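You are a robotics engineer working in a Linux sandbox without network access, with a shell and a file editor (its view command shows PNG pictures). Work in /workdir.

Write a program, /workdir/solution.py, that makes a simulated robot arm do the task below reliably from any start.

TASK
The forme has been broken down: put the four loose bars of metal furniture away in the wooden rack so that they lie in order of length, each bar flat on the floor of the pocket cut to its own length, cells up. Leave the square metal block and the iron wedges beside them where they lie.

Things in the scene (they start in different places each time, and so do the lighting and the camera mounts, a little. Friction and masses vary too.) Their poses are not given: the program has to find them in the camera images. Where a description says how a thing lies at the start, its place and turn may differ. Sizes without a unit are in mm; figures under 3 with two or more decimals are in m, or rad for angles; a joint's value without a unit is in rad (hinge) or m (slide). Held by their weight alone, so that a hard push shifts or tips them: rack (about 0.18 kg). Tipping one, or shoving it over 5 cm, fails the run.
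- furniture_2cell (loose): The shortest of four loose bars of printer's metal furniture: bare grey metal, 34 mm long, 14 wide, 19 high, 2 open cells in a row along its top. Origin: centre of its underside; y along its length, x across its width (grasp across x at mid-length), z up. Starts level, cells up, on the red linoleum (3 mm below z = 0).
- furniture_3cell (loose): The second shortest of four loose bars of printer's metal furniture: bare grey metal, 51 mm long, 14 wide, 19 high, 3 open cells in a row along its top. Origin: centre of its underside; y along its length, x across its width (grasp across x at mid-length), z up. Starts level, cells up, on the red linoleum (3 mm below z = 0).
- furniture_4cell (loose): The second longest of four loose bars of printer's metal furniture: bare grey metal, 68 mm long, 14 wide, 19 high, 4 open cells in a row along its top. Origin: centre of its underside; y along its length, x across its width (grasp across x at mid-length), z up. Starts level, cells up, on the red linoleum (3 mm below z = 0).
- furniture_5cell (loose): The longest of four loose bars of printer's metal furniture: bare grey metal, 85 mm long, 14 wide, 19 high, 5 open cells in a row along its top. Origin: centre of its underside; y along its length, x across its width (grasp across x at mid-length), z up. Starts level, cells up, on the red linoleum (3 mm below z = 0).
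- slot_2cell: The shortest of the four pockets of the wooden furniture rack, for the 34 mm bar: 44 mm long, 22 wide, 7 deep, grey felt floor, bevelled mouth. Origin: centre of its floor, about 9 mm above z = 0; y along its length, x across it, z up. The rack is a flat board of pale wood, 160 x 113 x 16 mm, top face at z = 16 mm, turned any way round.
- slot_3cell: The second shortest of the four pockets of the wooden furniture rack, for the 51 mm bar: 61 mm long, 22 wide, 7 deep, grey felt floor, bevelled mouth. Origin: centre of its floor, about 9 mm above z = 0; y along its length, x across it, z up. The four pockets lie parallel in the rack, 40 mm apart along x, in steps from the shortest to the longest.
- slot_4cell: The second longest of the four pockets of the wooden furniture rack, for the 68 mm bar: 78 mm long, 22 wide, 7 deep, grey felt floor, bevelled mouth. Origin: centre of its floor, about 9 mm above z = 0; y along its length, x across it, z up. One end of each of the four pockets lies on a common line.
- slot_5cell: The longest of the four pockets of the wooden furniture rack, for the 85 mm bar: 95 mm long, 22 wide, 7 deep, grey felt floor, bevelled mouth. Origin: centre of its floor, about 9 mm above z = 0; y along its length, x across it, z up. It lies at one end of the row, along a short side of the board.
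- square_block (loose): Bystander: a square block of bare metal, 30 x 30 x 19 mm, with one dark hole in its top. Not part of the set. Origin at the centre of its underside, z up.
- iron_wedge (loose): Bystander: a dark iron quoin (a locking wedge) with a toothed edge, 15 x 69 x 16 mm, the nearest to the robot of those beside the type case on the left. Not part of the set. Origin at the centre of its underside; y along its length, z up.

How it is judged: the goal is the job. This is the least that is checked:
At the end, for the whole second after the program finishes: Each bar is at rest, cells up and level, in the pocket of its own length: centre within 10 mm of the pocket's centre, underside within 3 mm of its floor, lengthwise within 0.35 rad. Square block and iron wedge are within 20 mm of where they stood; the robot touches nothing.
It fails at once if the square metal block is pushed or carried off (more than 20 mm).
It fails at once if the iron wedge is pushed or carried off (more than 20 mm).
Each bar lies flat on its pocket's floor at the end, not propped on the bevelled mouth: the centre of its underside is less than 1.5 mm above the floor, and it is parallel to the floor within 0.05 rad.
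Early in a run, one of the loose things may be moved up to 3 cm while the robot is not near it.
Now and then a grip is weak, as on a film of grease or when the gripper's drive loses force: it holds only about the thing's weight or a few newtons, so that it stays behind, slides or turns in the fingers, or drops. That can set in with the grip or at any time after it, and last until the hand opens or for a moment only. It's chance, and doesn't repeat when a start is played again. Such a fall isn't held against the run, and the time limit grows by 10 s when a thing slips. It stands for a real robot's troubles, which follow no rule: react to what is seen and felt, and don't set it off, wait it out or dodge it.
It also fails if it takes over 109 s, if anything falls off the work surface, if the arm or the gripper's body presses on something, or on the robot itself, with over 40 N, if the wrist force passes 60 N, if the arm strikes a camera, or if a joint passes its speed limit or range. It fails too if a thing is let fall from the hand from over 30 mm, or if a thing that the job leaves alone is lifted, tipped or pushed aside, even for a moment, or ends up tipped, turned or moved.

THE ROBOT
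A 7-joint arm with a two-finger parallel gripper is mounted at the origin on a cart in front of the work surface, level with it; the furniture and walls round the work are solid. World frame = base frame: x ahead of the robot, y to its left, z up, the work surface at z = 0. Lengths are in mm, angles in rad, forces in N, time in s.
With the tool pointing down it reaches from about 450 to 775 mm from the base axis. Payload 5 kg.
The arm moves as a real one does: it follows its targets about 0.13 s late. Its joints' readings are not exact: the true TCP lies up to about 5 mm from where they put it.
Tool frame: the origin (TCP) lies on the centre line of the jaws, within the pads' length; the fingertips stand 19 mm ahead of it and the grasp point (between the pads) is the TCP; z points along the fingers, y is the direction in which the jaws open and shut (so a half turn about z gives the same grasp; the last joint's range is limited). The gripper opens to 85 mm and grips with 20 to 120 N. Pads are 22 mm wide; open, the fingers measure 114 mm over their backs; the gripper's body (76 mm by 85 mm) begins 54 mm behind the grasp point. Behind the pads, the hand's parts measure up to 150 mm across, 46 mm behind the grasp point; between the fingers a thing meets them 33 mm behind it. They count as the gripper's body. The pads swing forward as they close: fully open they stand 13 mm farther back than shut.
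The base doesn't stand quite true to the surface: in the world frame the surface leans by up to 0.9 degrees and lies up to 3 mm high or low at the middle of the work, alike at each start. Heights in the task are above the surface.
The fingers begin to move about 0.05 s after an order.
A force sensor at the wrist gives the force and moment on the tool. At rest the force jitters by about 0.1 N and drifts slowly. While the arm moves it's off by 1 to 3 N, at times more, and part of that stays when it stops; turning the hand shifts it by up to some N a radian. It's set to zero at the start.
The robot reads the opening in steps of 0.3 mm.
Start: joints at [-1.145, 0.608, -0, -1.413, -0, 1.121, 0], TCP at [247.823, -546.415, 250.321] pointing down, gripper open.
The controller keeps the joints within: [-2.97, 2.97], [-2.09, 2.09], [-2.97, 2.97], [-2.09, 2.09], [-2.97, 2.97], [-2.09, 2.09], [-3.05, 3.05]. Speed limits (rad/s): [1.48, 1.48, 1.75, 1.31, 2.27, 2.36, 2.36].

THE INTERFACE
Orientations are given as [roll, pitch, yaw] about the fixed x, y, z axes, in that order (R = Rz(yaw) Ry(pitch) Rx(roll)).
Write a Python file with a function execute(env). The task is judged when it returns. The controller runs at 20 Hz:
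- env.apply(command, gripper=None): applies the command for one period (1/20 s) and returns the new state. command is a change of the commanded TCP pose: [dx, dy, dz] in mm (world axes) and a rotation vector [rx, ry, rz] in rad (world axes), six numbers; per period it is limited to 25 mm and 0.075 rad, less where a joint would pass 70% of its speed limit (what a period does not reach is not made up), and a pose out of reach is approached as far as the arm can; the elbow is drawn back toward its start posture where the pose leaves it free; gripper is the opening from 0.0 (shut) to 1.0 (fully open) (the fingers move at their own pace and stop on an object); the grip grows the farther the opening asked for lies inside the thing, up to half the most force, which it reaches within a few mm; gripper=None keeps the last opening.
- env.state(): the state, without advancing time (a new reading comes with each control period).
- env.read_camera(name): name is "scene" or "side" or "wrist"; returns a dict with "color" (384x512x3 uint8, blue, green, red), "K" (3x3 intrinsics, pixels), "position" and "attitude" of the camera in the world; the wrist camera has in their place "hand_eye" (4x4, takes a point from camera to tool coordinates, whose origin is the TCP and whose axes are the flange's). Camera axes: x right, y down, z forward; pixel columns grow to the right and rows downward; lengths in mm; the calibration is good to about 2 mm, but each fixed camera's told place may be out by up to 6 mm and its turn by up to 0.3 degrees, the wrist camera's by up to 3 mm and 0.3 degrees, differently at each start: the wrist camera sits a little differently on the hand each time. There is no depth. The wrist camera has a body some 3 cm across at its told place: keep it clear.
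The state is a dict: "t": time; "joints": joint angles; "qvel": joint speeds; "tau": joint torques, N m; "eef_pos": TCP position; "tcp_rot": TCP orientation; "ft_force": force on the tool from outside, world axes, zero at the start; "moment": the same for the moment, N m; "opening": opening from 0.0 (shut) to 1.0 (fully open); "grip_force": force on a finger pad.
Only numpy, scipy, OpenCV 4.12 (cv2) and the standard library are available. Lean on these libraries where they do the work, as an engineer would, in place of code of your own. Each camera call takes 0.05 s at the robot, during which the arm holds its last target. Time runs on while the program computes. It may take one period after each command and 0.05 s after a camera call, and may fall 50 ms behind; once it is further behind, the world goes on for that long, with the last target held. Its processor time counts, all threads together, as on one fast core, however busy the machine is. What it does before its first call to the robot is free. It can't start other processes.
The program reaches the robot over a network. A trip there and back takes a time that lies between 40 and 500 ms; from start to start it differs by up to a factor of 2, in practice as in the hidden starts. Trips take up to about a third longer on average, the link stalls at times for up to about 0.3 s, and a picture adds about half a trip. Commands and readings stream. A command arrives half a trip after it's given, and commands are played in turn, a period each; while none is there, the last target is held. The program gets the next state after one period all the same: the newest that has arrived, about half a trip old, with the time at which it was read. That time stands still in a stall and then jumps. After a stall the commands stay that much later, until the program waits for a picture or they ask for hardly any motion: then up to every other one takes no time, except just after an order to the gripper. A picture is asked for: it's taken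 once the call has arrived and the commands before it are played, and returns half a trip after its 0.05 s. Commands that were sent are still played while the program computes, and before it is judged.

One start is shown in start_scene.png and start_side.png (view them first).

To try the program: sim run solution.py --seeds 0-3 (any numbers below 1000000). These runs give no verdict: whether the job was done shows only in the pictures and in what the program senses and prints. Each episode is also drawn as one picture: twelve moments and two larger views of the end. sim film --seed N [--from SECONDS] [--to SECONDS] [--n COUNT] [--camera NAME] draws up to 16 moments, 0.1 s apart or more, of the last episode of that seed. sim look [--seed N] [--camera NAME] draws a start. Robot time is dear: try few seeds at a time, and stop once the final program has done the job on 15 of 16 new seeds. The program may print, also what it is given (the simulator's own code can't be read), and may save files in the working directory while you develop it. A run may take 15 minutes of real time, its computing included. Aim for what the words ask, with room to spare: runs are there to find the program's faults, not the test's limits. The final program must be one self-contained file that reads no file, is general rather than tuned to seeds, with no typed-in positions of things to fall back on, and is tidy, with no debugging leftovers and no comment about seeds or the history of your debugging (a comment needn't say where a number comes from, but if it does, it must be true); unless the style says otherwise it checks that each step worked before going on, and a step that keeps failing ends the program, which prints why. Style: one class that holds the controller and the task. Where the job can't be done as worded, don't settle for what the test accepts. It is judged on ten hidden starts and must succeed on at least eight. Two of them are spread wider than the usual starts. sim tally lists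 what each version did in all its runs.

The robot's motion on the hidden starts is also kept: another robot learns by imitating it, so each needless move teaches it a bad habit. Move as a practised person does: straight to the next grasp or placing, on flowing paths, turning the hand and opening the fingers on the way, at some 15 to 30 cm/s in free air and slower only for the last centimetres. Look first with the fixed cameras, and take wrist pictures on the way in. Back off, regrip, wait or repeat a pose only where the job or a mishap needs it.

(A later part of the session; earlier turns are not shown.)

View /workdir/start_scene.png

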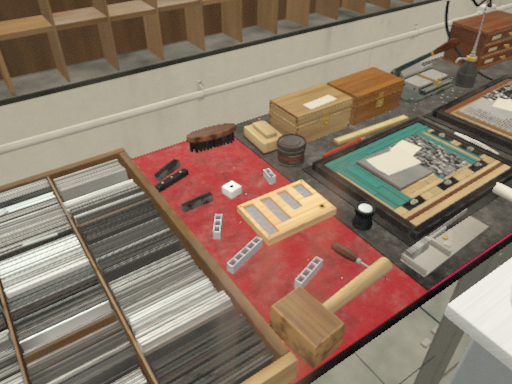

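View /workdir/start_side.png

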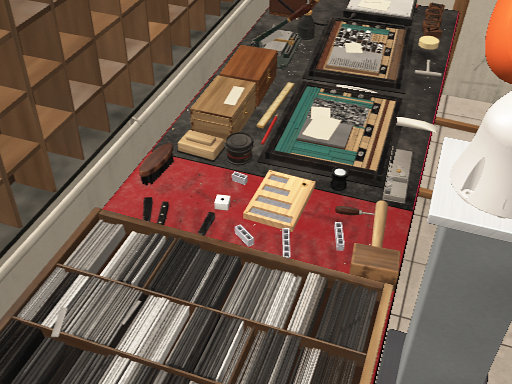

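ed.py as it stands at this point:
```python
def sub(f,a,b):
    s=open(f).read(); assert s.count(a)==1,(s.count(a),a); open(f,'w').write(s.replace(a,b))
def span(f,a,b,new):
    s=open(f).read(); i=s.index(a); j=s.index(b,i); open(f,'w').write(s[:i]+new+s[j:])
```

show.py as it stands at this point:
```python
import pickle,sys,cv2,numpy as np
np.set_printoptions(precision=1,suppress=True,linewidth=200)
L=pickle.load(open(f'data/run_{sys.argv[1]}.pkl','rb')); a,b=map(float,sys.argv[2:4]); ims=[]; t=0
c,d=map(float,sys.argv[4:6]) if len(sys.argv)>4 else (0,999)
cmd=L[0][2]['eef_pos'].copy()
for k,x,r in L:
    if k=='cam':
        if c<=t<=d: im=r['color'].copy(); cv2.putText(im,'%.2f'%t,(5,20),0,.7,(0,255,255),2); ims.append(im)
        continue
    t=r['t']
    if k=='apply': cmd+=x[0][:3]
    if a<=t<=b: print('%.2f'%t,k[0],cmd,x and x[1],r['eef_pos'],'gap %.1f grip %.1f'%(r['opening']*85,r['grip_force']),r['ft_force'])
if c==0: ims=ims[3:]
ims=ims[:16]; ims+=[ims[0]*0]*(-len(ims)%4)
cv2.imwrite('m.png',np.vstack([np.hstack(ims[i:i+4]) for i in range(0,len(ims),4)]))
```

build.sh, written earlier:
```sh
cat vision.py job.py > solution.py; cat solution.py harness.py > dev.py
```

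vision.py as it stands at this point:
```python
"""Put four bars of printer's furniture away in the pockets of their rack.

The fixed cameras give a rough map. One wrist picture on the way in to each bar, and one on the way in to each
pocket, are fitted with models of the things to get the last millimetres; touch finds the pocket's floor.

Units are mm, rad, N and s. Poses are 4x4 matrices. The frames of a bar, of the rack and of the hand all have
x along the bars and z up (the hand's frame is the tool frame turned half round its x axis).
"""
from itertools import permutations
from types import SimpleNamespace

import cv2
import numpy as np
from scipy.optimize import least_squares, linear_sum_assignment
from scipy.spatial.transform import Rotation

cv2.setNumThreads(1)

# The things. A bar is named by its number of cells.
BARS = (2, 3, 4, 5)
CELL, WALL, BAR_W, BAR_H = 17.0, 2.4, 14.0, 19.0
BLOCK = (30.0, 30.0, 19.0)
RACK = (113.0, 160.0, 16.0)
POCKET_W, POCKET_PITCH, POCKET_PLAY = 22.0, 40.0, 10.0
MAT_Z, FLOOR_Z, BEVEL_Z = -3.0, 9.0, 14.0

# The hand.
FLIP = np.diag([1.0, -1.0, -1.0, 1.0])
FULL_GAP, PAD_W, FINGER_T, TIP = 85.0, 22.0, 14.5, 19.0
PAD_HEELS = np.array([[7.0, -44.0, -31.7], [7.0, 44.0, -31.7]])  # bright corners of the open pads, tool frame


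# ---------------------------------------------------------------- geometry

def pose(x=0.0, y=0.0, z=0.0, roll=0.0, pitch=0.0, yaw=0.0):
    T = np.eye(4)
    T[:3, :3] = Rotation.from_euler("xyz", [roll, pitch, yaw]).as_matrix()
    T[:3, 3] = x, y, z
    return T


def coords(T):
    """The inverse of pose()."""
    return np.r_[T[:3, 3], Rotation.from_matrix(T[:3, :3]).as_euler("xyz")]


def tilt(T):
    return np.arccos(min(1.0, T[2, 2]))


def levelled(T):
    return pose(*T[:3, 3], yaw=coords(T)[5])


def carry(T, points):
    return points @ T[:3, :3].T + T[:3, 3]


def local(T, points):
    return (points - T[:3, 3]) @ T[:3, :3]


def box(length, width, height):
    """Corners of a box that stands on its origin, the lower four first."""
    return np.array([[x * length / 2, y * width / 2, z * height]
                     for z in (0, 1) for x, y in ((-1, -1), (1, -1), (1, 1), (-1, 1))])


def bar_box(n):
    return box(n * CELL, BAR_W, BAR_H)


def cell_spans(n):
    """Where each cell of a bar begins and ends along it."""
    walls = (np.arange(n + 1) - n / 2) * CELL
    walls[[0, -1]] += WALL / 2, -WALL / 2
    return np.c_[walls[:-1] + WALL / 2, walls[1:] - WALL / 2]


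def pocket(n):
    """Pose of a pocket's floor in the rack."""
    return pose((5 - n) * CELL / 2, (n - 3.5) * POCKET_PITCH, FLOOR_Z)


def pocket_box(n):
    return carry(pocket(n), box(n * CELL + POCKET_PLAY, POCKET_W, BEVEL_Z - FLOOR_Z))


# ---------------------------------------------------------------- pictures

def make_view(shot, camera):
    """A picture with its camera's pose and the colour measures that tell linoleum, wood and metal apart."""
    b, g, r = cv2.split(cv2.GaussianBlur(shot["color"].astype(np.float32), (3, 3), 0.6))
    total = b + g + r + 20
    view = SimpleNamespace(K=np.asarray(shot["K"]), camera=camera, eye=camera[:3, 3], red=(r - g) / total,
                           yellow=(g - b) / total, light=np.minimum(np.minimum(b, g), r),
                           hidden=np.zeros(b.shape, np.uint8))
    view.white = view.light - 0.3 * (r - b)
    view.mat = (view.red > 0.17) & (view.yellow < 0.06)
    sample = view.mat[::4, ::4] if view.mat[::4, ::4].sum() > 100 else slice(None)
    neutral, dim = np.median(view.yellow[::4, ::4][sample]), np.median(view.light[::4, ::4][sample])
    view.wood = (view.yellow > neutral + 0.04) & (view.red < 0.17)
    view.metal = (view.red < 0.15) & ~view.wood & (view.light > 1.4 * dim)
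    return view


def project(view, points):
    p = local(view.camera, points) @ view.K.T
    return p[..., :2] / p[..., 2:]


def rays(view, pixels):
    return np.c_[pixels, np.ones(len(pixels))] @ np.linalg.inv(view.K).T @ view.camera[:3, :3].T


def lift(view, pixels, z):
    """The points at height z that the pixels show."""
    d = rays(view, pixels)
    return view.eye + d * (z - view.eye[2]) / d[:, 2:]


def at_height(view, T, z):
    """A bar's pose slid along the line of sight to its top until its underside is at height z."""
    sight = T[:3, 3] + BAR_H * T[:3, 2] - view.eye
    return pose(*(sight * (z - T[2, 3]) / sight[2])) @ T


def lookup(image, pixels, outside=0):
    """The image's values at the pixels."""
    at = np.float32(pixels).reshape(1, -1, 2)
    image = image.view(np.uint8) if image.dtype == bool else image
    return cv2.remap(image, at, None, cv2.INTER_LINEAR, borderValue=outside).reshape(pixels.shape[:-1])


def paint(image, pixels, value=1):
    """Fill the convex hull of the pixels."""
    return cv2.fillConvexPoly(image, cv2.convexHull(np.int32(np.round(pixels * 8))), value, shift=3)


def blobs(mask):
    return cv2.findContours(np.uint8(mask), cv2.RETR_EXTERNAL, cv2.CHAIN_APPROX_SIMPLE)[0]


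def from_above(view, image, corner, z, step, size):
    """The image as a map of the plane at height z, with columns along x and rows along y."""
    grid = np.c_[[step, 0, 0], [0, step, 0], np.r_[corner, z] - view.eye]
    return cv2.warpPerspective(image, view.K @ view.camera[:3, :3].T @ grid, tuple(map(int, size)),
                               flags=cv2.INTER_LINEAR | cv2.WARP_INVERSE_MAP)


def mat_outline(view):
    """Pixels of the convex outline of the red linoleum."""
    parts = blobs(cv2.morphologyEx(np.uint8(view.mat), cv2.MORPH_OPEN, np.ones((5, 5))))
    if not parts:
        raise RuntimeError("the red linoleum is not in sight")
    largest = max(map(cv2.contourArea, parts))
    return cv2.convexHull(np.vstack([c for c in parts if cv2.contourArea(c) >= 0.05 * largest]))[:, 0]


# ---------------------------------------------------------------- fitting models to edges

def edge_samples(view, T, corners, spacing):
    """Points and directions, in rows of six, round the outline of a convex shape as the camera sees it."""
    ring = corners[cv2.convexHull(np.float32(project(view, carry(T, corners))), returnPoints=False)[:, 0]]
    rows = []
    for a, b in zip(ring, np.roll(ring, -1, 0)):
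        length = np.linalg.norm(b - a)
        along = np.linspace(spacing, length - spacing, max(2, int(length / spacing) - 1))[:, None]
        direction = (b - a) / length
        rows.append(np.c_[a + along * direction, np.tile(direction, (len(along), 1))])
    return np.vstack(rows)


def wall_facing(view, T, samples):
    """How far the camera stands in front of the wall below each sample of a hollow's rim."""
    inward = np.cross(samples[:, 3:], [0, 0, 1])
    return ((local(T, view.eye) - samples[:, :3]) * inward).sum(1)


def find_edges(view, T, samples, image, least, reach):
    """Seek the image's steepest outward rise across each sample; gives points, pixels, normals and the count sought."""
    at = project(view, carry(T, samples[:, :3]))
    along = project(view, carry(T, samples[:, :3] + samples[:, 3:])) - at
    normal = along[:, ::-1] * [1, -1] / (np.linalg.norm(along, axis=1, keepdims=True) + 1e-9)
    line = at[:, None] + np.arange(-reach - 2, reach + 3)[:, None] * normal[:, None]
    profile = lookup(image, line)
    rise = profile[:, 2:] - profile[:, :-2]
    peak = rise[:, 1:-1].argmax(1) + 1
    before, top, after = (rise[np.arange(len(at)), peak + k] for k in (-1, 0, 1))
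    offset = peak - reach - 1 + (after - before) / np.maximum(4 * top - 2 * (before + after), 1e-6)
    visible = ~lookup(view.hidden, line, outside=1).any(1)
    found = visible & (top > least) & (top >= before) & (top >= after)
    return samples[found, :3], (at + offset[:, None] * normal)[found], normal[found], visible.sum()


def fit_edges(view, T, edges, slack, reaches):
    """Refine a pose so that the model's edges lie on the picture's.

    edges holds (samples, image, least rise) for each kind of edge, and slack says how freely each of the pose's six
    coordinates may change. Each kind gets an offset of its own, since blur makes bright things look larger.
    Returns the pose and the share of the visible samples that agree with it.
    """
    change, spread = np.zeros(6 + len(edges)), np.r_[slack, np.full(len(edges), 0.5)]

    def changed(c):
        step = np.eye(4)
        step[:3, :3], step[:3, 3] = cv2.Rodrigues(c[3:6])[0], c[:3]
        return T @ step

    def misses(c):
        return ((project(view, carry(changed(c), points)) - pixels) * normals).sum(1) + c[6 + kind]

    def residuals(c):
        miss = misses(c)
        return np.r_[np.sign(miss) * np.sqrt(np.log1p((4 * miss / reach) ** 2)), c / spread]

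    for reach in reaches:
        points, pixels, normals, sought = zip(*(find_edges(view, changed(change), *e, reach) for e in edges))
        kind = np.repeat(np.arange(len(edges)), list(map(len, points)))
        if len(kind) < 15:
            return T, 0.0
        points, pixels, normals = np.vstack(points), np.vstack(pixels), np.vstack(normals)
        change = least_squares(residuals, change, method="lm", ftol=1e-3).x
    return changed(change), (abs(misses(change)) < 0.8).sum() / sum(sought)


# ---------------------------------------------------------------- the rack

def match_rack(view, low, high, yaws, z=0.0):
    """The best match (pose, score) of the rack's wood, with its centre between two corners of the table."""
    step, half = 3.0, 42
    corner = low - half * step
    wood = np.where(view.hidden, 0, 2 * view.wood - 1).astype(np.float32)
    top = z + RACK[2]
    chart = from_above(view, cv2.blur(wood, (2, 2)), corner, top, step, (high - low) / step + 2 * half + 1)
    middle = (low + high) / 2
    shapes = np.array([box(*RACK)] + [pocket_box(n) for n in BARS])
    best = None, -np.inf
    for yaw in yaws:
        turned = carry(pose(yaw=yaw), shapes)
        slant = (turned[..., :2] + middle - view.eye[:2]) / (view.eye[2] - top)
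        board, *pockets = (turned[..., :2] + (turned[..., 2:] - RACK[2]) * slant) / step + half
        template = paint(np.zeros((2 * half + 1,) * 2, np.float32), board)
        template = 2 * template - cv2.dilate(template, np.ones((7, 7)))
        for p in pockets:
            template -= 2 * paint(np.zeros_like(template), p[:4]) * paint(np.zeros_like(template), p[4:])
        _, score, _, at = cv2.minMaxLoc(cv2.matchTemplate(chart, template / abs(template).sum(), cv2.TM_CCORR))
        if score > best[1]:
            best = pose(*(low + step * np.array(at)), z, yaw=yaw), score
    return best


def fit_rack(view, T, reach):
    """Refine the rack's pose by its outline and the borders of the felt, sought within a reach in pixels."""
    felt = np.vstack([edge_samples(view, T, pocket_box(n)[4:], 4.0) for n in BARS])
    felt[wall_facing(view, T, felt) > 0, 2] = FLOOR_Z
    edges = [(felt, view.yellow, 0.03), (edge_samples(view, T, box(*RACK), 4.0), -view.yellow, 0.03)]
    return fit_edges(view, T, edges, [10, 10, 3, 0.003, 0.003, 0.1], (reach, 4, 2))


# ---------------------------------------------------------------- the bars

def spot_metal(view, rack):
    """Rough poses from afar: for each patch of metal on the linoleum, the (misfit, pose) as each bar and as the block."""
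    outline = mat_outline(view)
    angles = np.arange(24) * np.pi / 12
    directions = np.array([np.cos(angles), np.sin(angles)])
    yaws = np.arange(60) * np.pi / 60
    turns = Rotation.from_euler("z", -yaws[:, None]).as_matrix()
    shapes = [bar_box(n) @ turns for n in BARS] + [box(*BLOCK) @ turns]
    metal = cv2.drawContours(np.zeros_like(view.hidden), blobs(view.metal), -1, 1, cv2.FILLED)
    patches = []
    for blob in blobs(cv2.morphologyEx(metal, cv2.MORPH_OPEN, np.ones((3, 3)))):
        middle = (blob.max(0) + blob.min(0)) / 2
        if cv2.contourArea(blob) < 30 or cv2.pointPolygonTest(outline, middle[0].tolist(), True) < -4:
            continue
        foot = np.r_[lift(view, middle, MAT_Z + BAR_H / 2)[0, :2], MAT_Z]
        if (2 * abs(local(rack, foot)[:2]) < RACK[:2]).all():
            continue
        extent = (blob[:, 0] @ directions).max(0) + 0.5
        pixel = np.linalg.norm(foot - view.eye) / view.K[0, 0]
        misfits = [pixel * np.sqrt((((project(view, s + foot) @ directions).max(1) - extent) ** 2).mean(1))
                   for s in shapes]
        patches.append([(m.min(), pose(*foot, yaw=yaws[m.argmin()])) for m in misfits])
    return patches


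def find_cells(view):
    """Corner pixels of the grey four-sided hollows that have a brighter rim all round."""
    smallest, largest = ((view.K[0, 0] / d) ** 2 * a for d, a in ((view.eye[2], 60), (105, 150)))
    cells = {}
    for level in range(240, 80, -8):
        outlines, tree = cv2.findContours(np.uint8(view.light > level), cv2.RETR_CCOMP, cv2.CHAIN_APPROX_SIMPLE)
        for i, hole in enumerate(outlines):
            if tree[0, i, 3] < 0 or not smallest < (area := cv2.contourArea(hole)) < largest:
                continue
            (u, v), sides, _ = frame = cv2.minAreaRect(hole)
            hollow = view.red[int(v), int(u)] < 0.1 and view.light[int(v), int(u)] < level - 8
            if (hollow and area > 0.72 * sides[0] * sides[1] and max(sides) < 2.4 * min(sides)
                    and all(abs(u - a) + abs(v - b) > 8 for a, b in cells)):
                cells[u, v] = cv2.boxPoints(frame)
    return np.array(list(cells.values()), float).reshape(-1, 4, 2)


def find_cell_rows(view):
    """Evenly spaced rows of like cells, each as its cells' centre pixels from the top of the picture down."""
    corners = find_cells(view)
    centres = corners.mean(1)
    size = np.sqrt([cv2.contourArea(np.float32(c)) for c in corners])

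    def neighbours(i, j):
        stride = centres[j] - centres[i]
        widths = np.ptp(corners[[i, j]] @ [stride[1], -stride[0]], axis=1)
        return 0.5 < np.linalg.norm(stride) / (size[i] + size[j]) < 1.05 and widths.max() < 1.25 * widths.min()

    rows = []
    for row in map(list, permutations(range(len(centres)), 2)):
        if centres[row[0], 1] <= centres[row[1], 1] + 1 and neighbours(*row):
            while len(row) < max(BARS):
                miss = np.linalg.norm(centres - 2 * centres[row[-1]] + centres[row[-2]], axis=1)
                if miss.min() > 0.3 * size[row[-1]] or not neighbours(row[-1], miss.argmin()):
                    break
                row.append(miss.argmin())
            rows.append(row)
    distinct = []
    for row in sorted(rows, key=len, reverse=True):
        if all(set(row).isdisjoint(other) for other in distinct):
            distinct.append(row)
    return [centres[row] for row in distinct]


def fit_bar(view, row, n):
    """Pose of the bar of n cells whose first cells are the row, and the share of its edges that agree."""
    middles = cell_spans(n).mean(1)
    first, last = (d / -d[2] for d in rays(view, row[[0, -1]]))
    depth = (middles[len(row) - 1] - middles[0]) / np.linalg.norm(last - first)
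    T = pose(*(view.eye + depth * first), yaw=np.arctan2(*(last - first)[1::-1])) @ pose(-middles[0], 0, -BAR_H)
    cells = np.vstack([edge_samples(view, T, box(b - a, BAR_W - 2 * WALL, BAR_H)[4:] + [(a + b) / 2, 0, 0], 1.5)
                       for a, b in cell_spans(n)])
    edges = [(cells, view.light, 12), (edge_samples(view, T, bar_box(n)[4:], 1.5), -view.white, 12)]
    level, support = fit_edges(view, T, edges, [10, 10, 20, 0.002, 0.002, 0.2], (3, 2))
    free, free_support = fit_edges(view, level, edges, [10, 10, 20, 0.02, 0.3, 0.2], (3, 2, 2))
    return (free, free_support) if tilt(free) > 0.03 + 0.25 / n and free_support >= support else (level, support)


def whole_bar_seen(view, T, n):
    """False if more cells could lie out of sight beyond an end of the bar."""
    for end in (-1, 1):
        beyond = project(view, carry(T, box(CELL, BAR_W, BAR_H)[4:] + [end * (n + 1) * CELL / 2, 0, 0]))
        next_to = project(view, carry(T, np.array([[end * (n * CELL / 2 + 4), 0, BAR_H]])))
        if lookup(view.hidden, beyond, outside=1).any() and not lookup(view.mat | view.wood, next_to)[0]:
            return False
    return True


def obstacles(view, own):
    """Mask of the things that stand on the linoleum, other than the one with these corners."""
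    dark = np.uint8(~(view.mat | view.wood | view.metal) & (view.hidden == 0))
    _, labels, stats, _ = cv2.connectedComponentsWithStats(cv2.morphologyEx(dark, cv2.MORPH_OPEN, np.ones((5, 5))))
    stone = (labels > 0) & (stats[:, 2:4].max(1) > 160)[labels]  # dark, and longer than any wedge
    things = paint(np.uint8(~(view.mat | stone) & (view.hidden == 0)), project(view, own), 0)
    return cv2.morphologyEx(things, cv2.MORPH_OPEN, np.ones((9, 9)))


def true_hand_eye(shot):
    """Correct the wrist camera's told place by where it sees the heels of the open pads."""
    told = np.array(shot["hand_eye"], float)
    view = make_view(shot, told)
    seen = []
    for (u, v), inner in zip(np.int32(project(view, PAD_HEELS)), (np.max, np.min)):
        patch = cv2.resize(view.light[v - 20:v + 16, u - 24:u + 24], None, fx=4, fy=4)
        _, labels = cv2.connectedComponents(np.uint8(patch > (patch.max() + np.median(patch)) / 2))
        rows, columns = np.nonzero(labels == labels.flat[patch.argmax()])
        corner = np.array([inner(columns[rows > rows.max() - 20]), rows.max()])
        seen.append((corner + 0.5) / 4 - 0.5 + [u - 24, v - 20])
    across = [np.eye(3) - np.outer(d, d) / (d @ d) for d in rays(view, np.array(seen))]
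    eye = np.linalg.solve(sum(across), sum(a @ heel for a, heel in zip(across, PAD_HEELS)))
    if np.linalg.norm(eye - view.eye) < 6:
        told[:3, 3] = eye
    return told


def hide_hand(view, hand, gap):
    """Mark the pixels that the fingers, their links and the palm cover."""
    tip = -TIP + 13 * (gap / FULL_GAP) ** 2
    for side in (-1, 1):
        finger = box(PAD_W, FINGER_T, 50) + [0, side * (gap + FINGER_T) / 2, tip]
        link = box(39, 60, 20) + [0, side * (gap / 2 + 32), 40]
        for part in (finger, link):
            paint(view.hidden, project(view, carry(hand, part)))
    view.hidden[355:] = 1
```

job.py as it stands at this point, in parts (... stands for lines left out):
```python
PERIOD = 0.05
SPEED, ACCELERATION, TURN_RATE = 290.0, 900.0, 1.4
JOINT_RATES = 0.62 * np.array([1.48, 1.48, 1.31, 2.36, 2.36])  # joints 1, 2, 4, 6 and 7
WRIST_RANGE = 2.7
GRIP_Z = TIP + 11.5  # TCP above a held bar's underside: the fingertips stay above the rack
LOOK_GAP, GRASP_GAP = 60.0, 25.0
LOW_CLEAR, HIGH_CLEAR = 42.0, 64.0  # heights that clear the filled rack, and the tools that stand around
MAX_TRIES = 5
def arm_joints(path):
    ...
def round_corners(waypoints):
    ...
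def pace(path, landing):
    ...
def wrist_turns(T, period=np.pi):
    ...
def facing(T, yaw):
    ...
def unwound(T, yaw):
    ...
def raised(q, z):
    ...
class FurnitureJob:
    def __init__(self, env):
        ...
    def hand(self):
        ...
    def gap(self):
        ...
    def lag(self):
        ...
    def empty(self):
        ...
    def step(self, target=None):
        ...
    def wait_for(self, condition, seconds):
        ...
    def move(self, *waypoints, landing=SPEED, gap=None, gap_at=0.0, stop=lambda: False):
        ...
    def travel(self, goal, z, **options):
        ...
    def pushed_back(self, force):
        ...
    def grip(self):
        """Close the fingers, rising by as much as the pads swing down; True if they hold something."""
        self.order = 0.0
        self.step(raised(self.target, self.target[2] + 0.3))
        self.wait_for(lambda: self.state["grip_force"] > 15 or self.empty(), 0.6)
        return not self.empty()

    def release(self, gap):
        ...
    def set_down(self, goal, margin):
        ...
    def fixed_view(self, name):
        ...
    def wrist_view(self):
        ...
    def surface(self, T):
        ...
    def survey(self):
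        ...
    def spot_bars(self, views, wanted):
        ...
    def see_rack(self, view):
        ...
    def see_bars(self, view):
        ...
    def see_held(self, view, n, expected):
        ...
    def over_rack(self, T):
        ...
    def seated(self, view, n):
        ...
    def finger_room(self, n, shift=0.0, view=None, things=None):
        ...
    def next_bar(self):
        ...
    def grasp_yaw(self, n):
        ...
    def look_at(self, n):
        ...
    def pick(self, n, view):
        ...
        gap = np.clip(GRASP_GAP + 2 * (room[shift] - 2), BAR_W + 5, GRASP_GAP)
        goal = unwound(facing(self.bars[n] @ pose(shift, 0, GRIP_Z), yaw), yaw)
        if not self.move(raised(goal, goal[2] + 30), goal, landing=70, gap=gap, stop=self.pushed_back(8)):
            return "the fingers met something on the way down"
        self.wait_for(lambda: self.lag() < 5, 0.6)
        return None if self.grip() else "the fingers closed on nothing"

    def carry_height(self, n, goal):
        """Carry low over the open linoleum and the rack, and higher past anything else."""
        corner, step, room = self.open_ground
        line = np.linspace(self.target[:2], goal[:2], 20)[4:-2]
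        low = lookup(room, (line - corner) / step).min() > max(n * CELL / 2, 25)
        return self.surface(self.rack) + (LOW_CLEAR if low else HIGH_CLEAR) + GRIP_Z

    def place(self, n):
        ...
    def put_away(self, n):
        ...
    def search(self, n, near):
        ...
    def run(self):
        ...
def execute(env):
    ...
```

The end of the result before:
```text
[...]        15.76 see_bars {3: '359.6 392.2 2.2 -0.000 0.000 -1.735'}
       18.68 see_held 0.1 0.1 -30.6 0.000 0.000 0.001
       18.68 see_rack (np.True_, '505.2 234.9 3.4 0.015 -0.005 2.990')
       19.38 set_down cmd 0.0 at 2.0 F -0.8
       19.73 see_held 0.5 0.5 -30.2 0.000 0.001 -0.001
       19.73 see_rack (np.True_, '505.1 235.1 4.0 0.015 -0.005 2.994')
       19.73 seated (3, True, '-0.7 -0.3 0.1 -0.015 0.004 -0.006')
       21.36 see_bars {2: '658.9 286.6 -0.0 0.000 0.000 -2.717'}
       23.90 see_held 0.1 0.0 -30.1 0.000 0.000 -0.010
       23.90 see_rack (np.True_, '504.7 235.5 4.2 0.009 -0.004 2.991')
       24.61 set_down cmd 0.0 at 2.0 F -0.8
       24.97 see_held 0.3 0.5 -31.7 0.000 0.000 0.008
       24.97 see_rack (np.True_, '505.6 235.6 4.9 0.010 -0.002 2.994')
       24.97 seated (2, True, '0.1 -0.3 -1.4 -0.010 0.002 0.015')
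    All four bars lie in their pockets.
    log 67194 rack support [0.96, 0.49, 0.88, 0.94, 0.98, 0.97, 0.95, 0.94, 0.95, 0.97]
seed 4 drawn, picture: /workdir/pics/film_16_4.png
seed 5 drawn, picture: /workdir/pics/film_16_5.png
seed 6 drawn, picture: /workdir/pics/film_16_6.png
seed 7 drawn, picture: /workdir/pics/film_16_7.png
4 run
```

```bash
cd /workdir; cat > forces.py <<'E'
import pickle,sys,numpy as np
for f in sys.argv[1:]:
    L=pickle.load(open(f,'rb')); o=[];w=[]; g=1; tg=0
    for k,x,r in L:
        if k=='cam': continue
        if k=='apply' and x[1] is not None: g=x[1]; tg=r['t']
        if np.linalg.norm(r['ft_force'])>7: o.append('%.2f:%.0f(%s)'%(r['t'],np.linalg.norm(r['ft_force']),'c' if g==0 and r['t']-tg<.5 else 'o' if g>0 else 'h'))
        if g==0 and r['t']-tg>.45 and r['grip_force']<45: w.append('%.2f:%.1f/%.1f'%(r['t'],r['grip_force'],r['opening']*85))
    print(f,*o[:14],'WEAK' if w else '',*w[:40])
E
python3 forces.py data/run*
```

View /workdir/pics/film_16_7.png

```text
data/run_10716.pkl 5.65:14(c) 5.70:8(c) 5.75:8(c) 10.88:14(c) 16.22:16(c) 21.48:12(c) 21.53:12(c) 21.58:11(c) 
data/run_12351.pkl 5.28:17(c) 5.33:12(c) 5.38:12(c) 11.01:12(c) 16.12:18(c) 16.17:15(c) 16.22:15(c) 
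data/run_33316.pkl 5.70:15(c) 5.75:13(c) 5.80:13(c) 11.18:7(c) 11.23:7(c) 17.01:13(c) 
data/run_4617.pkl 5.41:10(c) 5.46:8(c) 5.51:8(c) 10.59:13(c) 10.64:11(c) 10.69:11(c) 21.58:11(c) 21.63:9(c) 21.68:9(c) 
data/run_47629.pkl 5.48:13(c) 11.18:16(c) 11.22:9(c) 11.28:9(c) 16.60:16(c) 16.65:15(c) 16.70:14(c) 22.04:12(c) WEAK 5.83:12.7/13.6 5.88:12.0/13.6 5.93:11.8/13.6 5.98:11.8/13.6 6.03:11.8/13.6 6.08:11.8/13.6 6.13:11.8/13.6 6.18:11.8/13.6 6.23:11.8/13.6 6.28:11.8/13.6 6.33:11.8/13.6 6.38:11.8/13.6 6.43:11.8/13.6 6.48:11.8/13.6 6.53:11.8/13.6 6.58:11.8/13.6 6.63:11.8/13.6 6.68:11.8/13.6 6.73:11.8/13.6 6.78:11.8/13.6 6.83:11.8/13.6 6.88:11.8/13.6 6.93:11.8/13.6 6.98:11.8/13.6 7.03:11.8/13.6 7.08:11.8/13.6 7.13:11.8/13.6 7.18:11.8/13.6 7.23:11.8/13.6 7.28:11.8/13.6 7.33:11.8/13.6 7.38:11.8/13.6 7.43:11.8/13.6 7.57:11.8/13.6 7.62:11.8/13.6 7.67:11.8/13.6 7.72:11.8/13.6 7.77:11.8/13.6 7.82:11.8/13.6 7.87:11.8/13.6
data/run_67194.pkl 8.04:8(o) 8.09:25(o) 10.86:14(c) 10.91:12(c) 10.96:12(c) 16.76:11(c) 16.81:10(c) 16.86:10(c) 
data/run_75396.pkl 5.10:14(c) 16.38:12(c) 16.40:10(c) 16.40:10(c) 16.52:11(c) 22.30:10(c) 22.35:9(c) 22.41:9(c) WEAK 5.45:20.8/13.3 5.50:18.8/13.3 5.55:18.4/13.3 5.59:18.3/13.3 5.65:18.3/13.3 5.69:18.3/13.3 5.75:18.3/13.3 5.79:18.3/13.3 5.84:18.3/13.3 5.89:18.3/13.3 5.94:18.3/13.3 6.00:18.3/13.3 6.05:18.3/13.3 6.10:18.3/13.3 6.14:18.3/13.3 6.20:18.3/13.3 6.25:18.3/13.3 6.30:18.3/13.3 6.35:18.3/13.3 6.40:18.3/13.3 6.45:18.3/13.3 6.50:18.3/13.3 6.55:18.3/13.3 6.59:18.3/13.3 6.64:18.3/13.3 6.70:18.3/13.3 6.74:18.3/13.3 6.80:18.3/13.3 6.85:18.3/13.3 6.99:18.3/13.3 7.10:18.3/13.3 7.16:18.3/13.3 7.21:18.3/13.3 7.26:18.3/13.3 7.30:18.3/13.3 7.36:18.3/13.3 7.41:18.3/13.3 7.46:18.3/13.3 7.51:18.3/13.3 7.56:18.3/13.3
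data/run_79239.pkl 15.79:12(c) 21.71:14(c) 21.77:10(c) 21.82:10(c)
```

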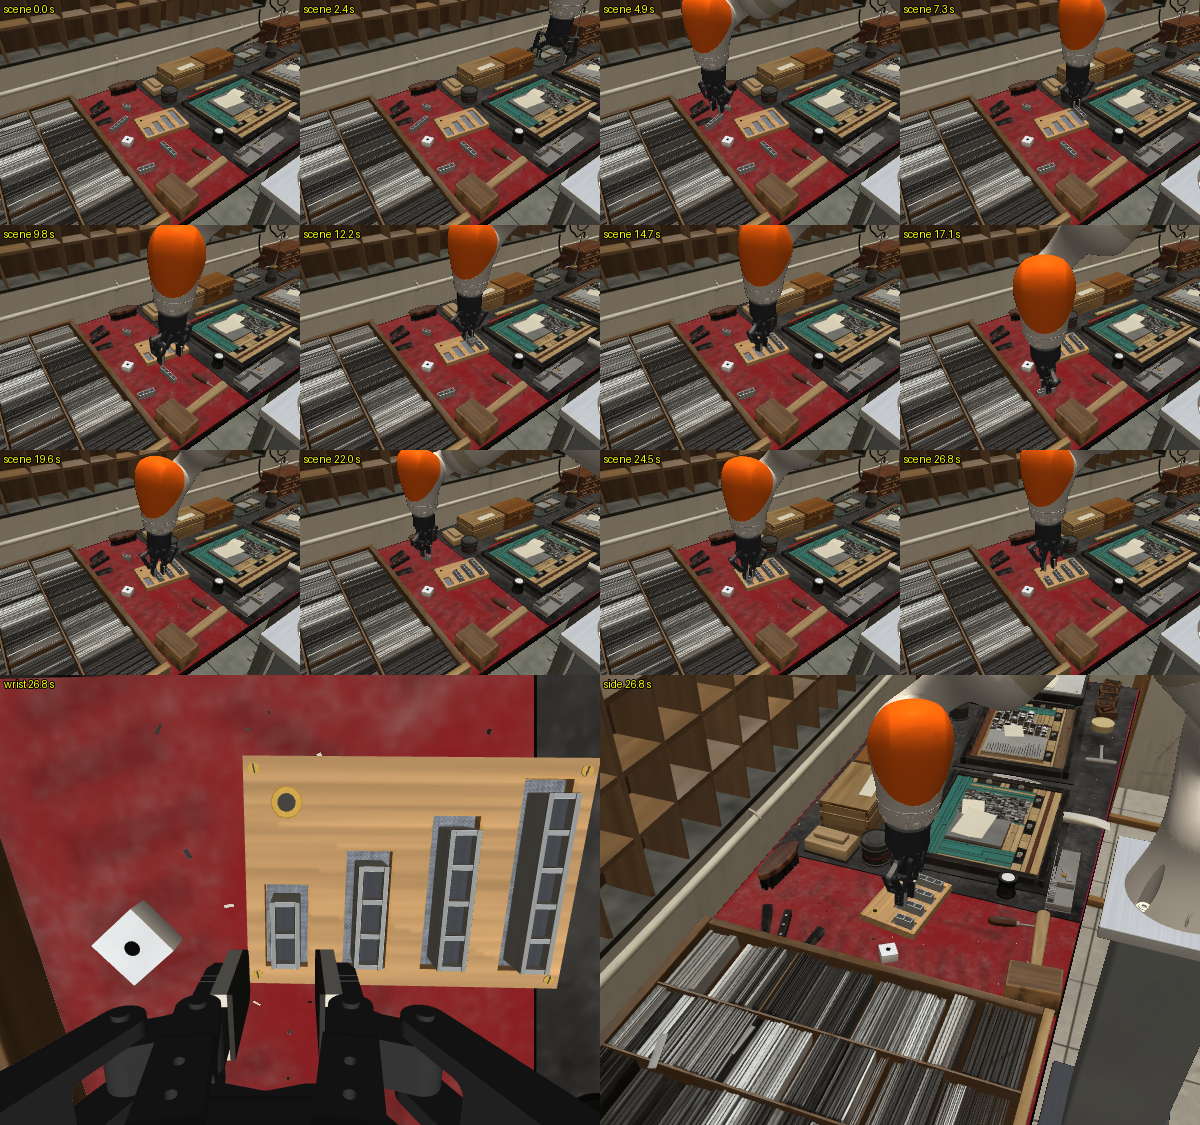

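```bash
cd /workdir; python3 - <<'E'
from ed import *
f='vision.py'
sub(f,"def obstacles(",'''def find_fallen(view, n, ground):
    """Bars of n cells that show a blank face: each as (share of agreeing edges, pose, size as it lies)."""
    length = n * CELL
    fits, tried = [], []
    for level in range(240, 100, -10):
        for blob in blobs(view.white > level):
            if cv2.contourArea(blob) < 200:
                continue
            for size in ((length, BAR_H, BAR_W), (length, BAR_W, BAR_H), (BAR_H, BAR_W, length)):
                face = np.float32(lift(view, blob[:, 0], ground + size[2])[:, :2])
                centre, sides, angle = cv2.minAreaRect(face)
                scale = np.sort(sides)[::-1] / size[:2]
                if (abs(scale - 1) > 0.16).any() or cv2.contourArea(face) < 0.8 * sides[0] * sides[1]:
                    continue
                if any(s == size and np.allclose(c, centre, atol=3) for c, s in tried):
                    continue
                tried.append((centre, size))
                top = view.eye + (np.r_[centre, ground + size[2]] - view.eye) / scale[0]
                T = pose(*top, yaw=np.radians(angle + 90 * (sides[0] < sides[1]))) @ pose(z=-size[2])
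                edges = [(edge_samples(view, T, box(*size)[4:], 1.5), -view.white, 12)]
                T, support = fit_edges(view, T, edges, [10, 10, 20, 0.002, 0.002, 0.2], (3, 2))
                middle = np.linspace([2 - size[0] / 2, 0, size[2]], [size[0] / 2 - 2, 0, size[2]], 40)
                shade = lookup(view.light, project(view, carry(T, middle)))
                if support > 0.6 and shade.min() > 0.88 * shade.max():
                    fits.append((support, T, size))
    return sorted(fits, key=lambda fit: -fit[0])


def obstacles(''')
f='job.py'
sub(f,"    def carry_height(",'''    def roll_over(self, T, size, side):
        """Roll a bar a quarter turn, by lifting its face on one side with a pad in an arc about the opposite edge."""
        _, width, height = size
        gap, shove = width + 26, 3.0
        touch = height - 5
        frame = unwound(T, self.target[5])

        def hand_at(across, up):
            tip = TIP - pad_retreat(gap)
            return np.r_[carry(T, np.array([0, side * (across - gap / 2), up + tip])), frame[3:]]

        start = hand_at(width / 2 + 4, touch)
        blocked = self.pushed_back(8)
        if not self.move(raised(start, start[2] + 30), start, landing=70, gap=gap, stop=blocked):
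            return
        self.move(hand_at(width / 2 - shove, touch), landing=30)
        for u in np.linspace(0, 1, 20)[1:]:
            radius = np.hypot(width, touch + 2.5 * u)
            angle = np.arctan2(touch, width) + u * (np.arctan2(width, height) + 0.15)
            self.step(hand_at(radius * np.cos(angle) - width / 2 - shove, radius * np.sin(angle)))
            if blocked():
                break

    def carry_height(''')
sub(f,"self.target[2] + 0.3))\n        self.wait_for(lambda: self.state[\"grip_force\"] > 15","self.target[2] + 0.5))\n        self.wait_for(lambda: self.state[\"grip_force\"] > 5")
f='vision.py'
sub(f,"    tip = -TIP + 13 * (gap / FULL_GAP) ** 2\n","    tip = pad_retreat(gap) - TIP\n")
sub(f,"# ---------------------------------------------------------------- pictures",'''def pad_retreat(gap):
    """How much farther back the pads stand than when shut."""
    return 13 * (gap / FULL_GAP) ** 2


# ---------------------------------------------------------------- pictures''')
E
sh build.sh; cat dev.py > exp.py; cat >> exp.py <<'E'
def _run(self):
    self.survey()
    for n in (4,2):
        self.look_at(n); T=facing(self.bars[n],self.target[5]); size=(n*17,14,19); g=T[2,3]; hover=self.target.copy()
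        for side in ((1,-1,1,1) if n==4 else (1,-1)):
            self.roll_over(T,size,side)
            self.travel(hover,hover[2],gap=60,gap_at=.5); v=self.wrist_view()
            if n in self.see_bars(v): T=facing(self.bars[n],self.target[5]); size=(n*17,14,19); print('UP'); continue
            F=find_fallen(v,n,g); print('fallen',[(round(a,2),_c(b),c) for a,b,c in F])
            if not F: return
            _,T,size=F[0]; T=facing(at_height(v,T,g),self.target[5])
            if not hasattr(self,'_d'):
                self._d=1
                for s in(1,-1):
                    self.move(np.r_[carry(T,np.array([0,s*70,0]))[:2],hover[2:]]); self.wrist_view()
                self.move(hover)
FurnitureJob.run=_run
E
sim run exp.py --seeds 7; python3 show.py 67194 0 0; python3 forces.py data/run_67194.pkl
```

View /workdir/m.png

```text
seed 7: ran (24.77 s, 0.06 s of it while the program computed)
  peaks (forces smoothed over 0.04 s; joint_speed as a share of its limit): {'wrist_N': 2.33, 'joint_speed': 0.6}
  printed:
       4.28 see_bars {4: '387.4 294.4 2.9 -0.000 -0.000 -3.122', 3: '359.3 392.0 2.5 -0.000 -0.000 -1.742'}
       7.09 see_bars {4: '387.6 282.3 2.8 0.000 -0.000 -3.116', 3: '359.3 392.2 2.4 -0.000 -0.000 -1.742'}
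    UP
       9.85 see_bars {4: '387.0 293.9 2.7 -0.000 0.000 -3.112'}
    UP
       13.10 see_bars {4: '387.6 280.9 2.8 -0.000 -0.000 -3.105', 3: '359.3 391.7 2.3 -0.000 -0.000 -1.743'}
    UP
       16.06 see_bars {4: '388.1 268.1 2.9 0.000 0.000 -3.097', 3: '359.2 392.0 2.2 -0.000 -0.000 -1.743'}
    UP
       17.77 see_bars {2: '659.9 286.7 2.4 -0.000 0.000 -2.720'}
       20.62 see_bars {2: '662.7 278.4 2.2 0.000 0.000 -2.714'}
    UP
       23.38 see_bars {2: '659.0 286.2 2.0 -0.000 0.000 -2.715'}
    UP
    log 67194 rack support [0.96]
seed 7 drawn, picture: /workdir/pics/film_17_7.png
1 run
0.00 s [ 247.8 -546.4  250.3] None [ 247.8 -546.4  250.3] gap 85.1 grip 0.0 [0. 0. 0.]
data/run_67194.pkl
```

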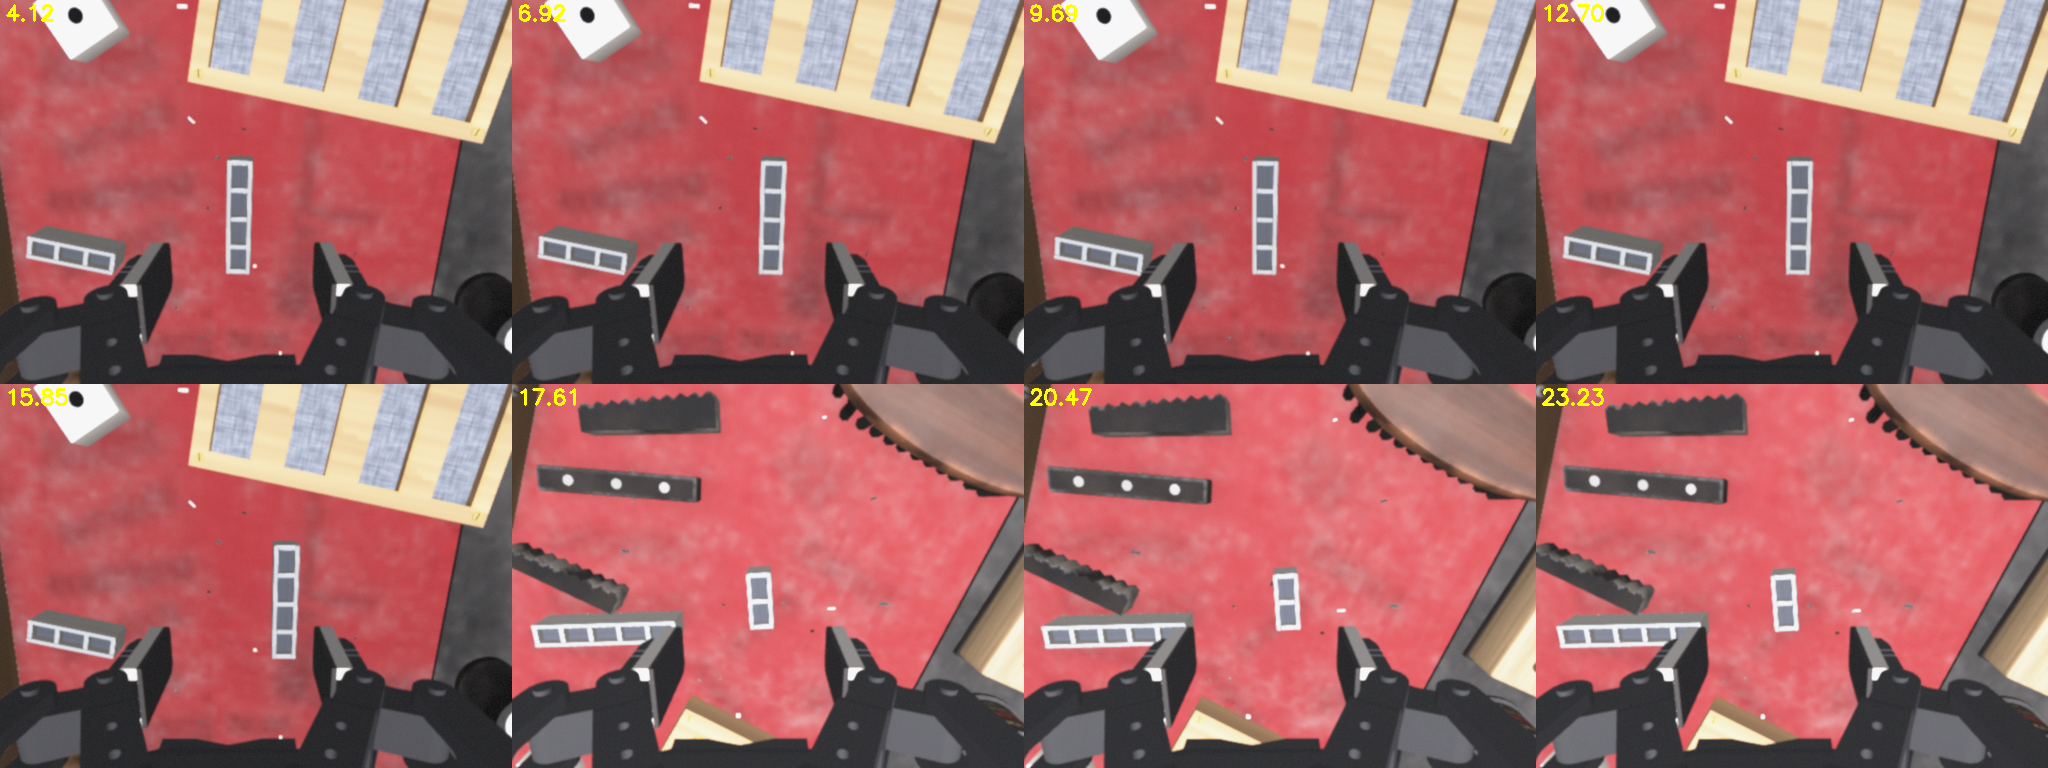

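```bash
cd /workdir; python3 - <<'E'
from ed import *
span('job.py',"    def roll_over(","    def carry_height(","")
E
cat > drops.py <<'E'
_rng = np.random.default_rng(_SEED); _left = dict.fromkeys(BARS, _DROPS); _cd = [None]
_place, _step = FurnitureJob.place, FurnitureJob.step
def _p(self, n):
    if _left[n]:
        _left[n] -= 1; _cd[0] = int(_rng.integers(6, 26))
    r = _place(self, n); _cd[0] = None; return r
def _s(self, target=None):
    if _cd[0] is not None:
        _cd[0] -= 1
        if _cd[0] == 0: self.order = 17.0; print('DROP %.2f' % self.state['t'])
        if _cd[0] == -3: self.order = 0.0; _cd[0] = None
    _step(self, target)
FurnitureJob.place, FurnitureJob.step = _p, _s
E
sh build.sh; (cat dev.py; echo "_SEED,_DROPS=1,2"; cat drops.py; cat <<'E'
_pa=FurnitureJob.put_away
def _q(self,n):
    try: return _pa(self,n)
    except RuntimeError as e: print('SKIP',n,e); self.stowed.add(n)
FurnitureJob.put_away=_q
E
) > exp.py; sim run exp.py --seeds 8-9 | grep -v "see_rack\|set_down"
```

```text
seed 8: stopped at 14.28 s: the force at the wrist passed 60 N (14.28 s, 0.07 s of it while the program computed)
  peaks (forces smoothed over 0.04 s; joint_speed as a share of its limit): {'wrist_N': 61.0, 'joint_speed': 0.47}
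  printed:
       4.79 see_bars {5: '431.3 378.6 2.2 -0.000 -0.000 -3.134'}
    DROP 6.44
       6.88 see_held None
    5-cell bar: it slipped from the fingers
       7.62 see_bars {5: '453.6 294.4 12.8 -0.000 -0.000 -2.886'}
       7.62 seated (5, True, '-4.1 0.1 -2.3 0.013 -0.004 0.011')
       8.66 see_bars {4: '333.0 314.5 2.4 -0.000 -0.000 -2.748', 2: '354.1 409.1 2.2 -0.000 0.000 2.380'}
    DROP 10.36
    4-cell bar: it slipped from the fingers
       11.79 see_bars {5: '453.9 294.4 11.6 0.000 -0.000 -2.886', 4: '456.0 270.3 19.5 -0.000 -0.000 -2.893'}
       11.79 seated (4, False, '-16.2 16.1 5.6 0.015 -0.003 0.003')
       13.53 see_held 0.2 0.1 -31.2 0.000 0.000 -0.004
    DROP 13.88
    log 98750 rack support [0.96, 0.57, 1.0, 0.98, 1.0, 0.97]
seed 9: ran (30.88 s, 0.45 s of it while the program computed)
  peaks (forces smoothed over 0.04 s; joint_speed as a share of its limit): {'wrist_N': 7.64, 'joint_speed': 0.62}
  printed:
       4.36 see_bars {5: '651.7 251.2 1.1 -0.000 -0.000 -2.525'}
    DROP 6.06
    5-cell bar: it slipped from the fingers
       7.28 see_bars {5: '588.5 295.3 0.8 -0.000 -0.000 2.821', 3: '507.9 390.7 0.9 -0.000 0.000 -2.964'}
       8.35 see_bars {5: '588.4 295.0 0.8 -0.000 -0.000 2.812'}
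    DROP 10.10
       10.63 see_held None
    5-cell bar: it slipped from the fingers
       11.47 see_bars {5: '493.4 282.3 19.5 0.000 -0.000 -2.977', 3: '507.2 391.0 0.9 -0.000 -0.000 -2.966'}
       11.47 seated (5, False, '9.7 -16.5 5.5 0.012 -0.000 -0.011')
    5-cell bar: it slipped from the fingers
       13.70 see_bars {5: '493.3 282.6 18.6 0.000 -0.000 -2.974', 2: '500.0 388.7 1.6 0.000 0.000 -2.966'}
       13.70 seated (5, False, '9.4 -16.1 5.3 0.012 -0.000 -0.008')
       15.53 see_held -0.4 0.3 -31.5 0.000 0.001 0.001
       16.66 see_held -0.2 0.0 -32.4 0.000 0.001 0.002
       16.66 seated (5, True, '0.1 -0.0 -1.2 0.010 -0.001 0.001')
       17.89 see_bars {3: '507.6 391.4 1.4 -0.000 0.000 -2.963'}
    DROP 19.89
       20.30 see_held None
    3-cell bar: it slipped from the fingers
       21.27 see_bars {3: '511.3 223.1 12.6 0.000 0.000 -2.960'}
       21.27 seated (3, True, '-0.2 2.0 -1.3 0.016 -0.005 0.007')
       22.58 see_bars {}
       23.54 see_bars {3: '510.9 222.1 12.0 0.000 0.000 -2.964'}
    SKIP 2 lost
       25.15 see_bars {4: '416.0 327.8 1.6 -0.000 -0.000 -2.207'}
    DROP 27.50
       27.82 see_held -12.4 -0.0 -34.1 0.000 -0.001 0.001
    4-cell bar: it slipped from the fingers
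       29.01 see_bars {4: '496.2 259.1 12.3 0.000 -0.000 -2.964'}
       29.01 seated (4, True, '0.4 -0.1 -1.3 0.012 -0.003 0.002')
    All four bars lie in their pockets.
    log 4217 rack support [0.95, 0.23, 1.0, 0.94, 0.98, 0.98, 0.99, 0.98, 0.99, 0.99, 0.99]
seed 8 drawn, picture: /workdir/pics/film_19_8.png
seed 9 drawn, picture: /workdir/pics/film_19_9.png
2 run
```

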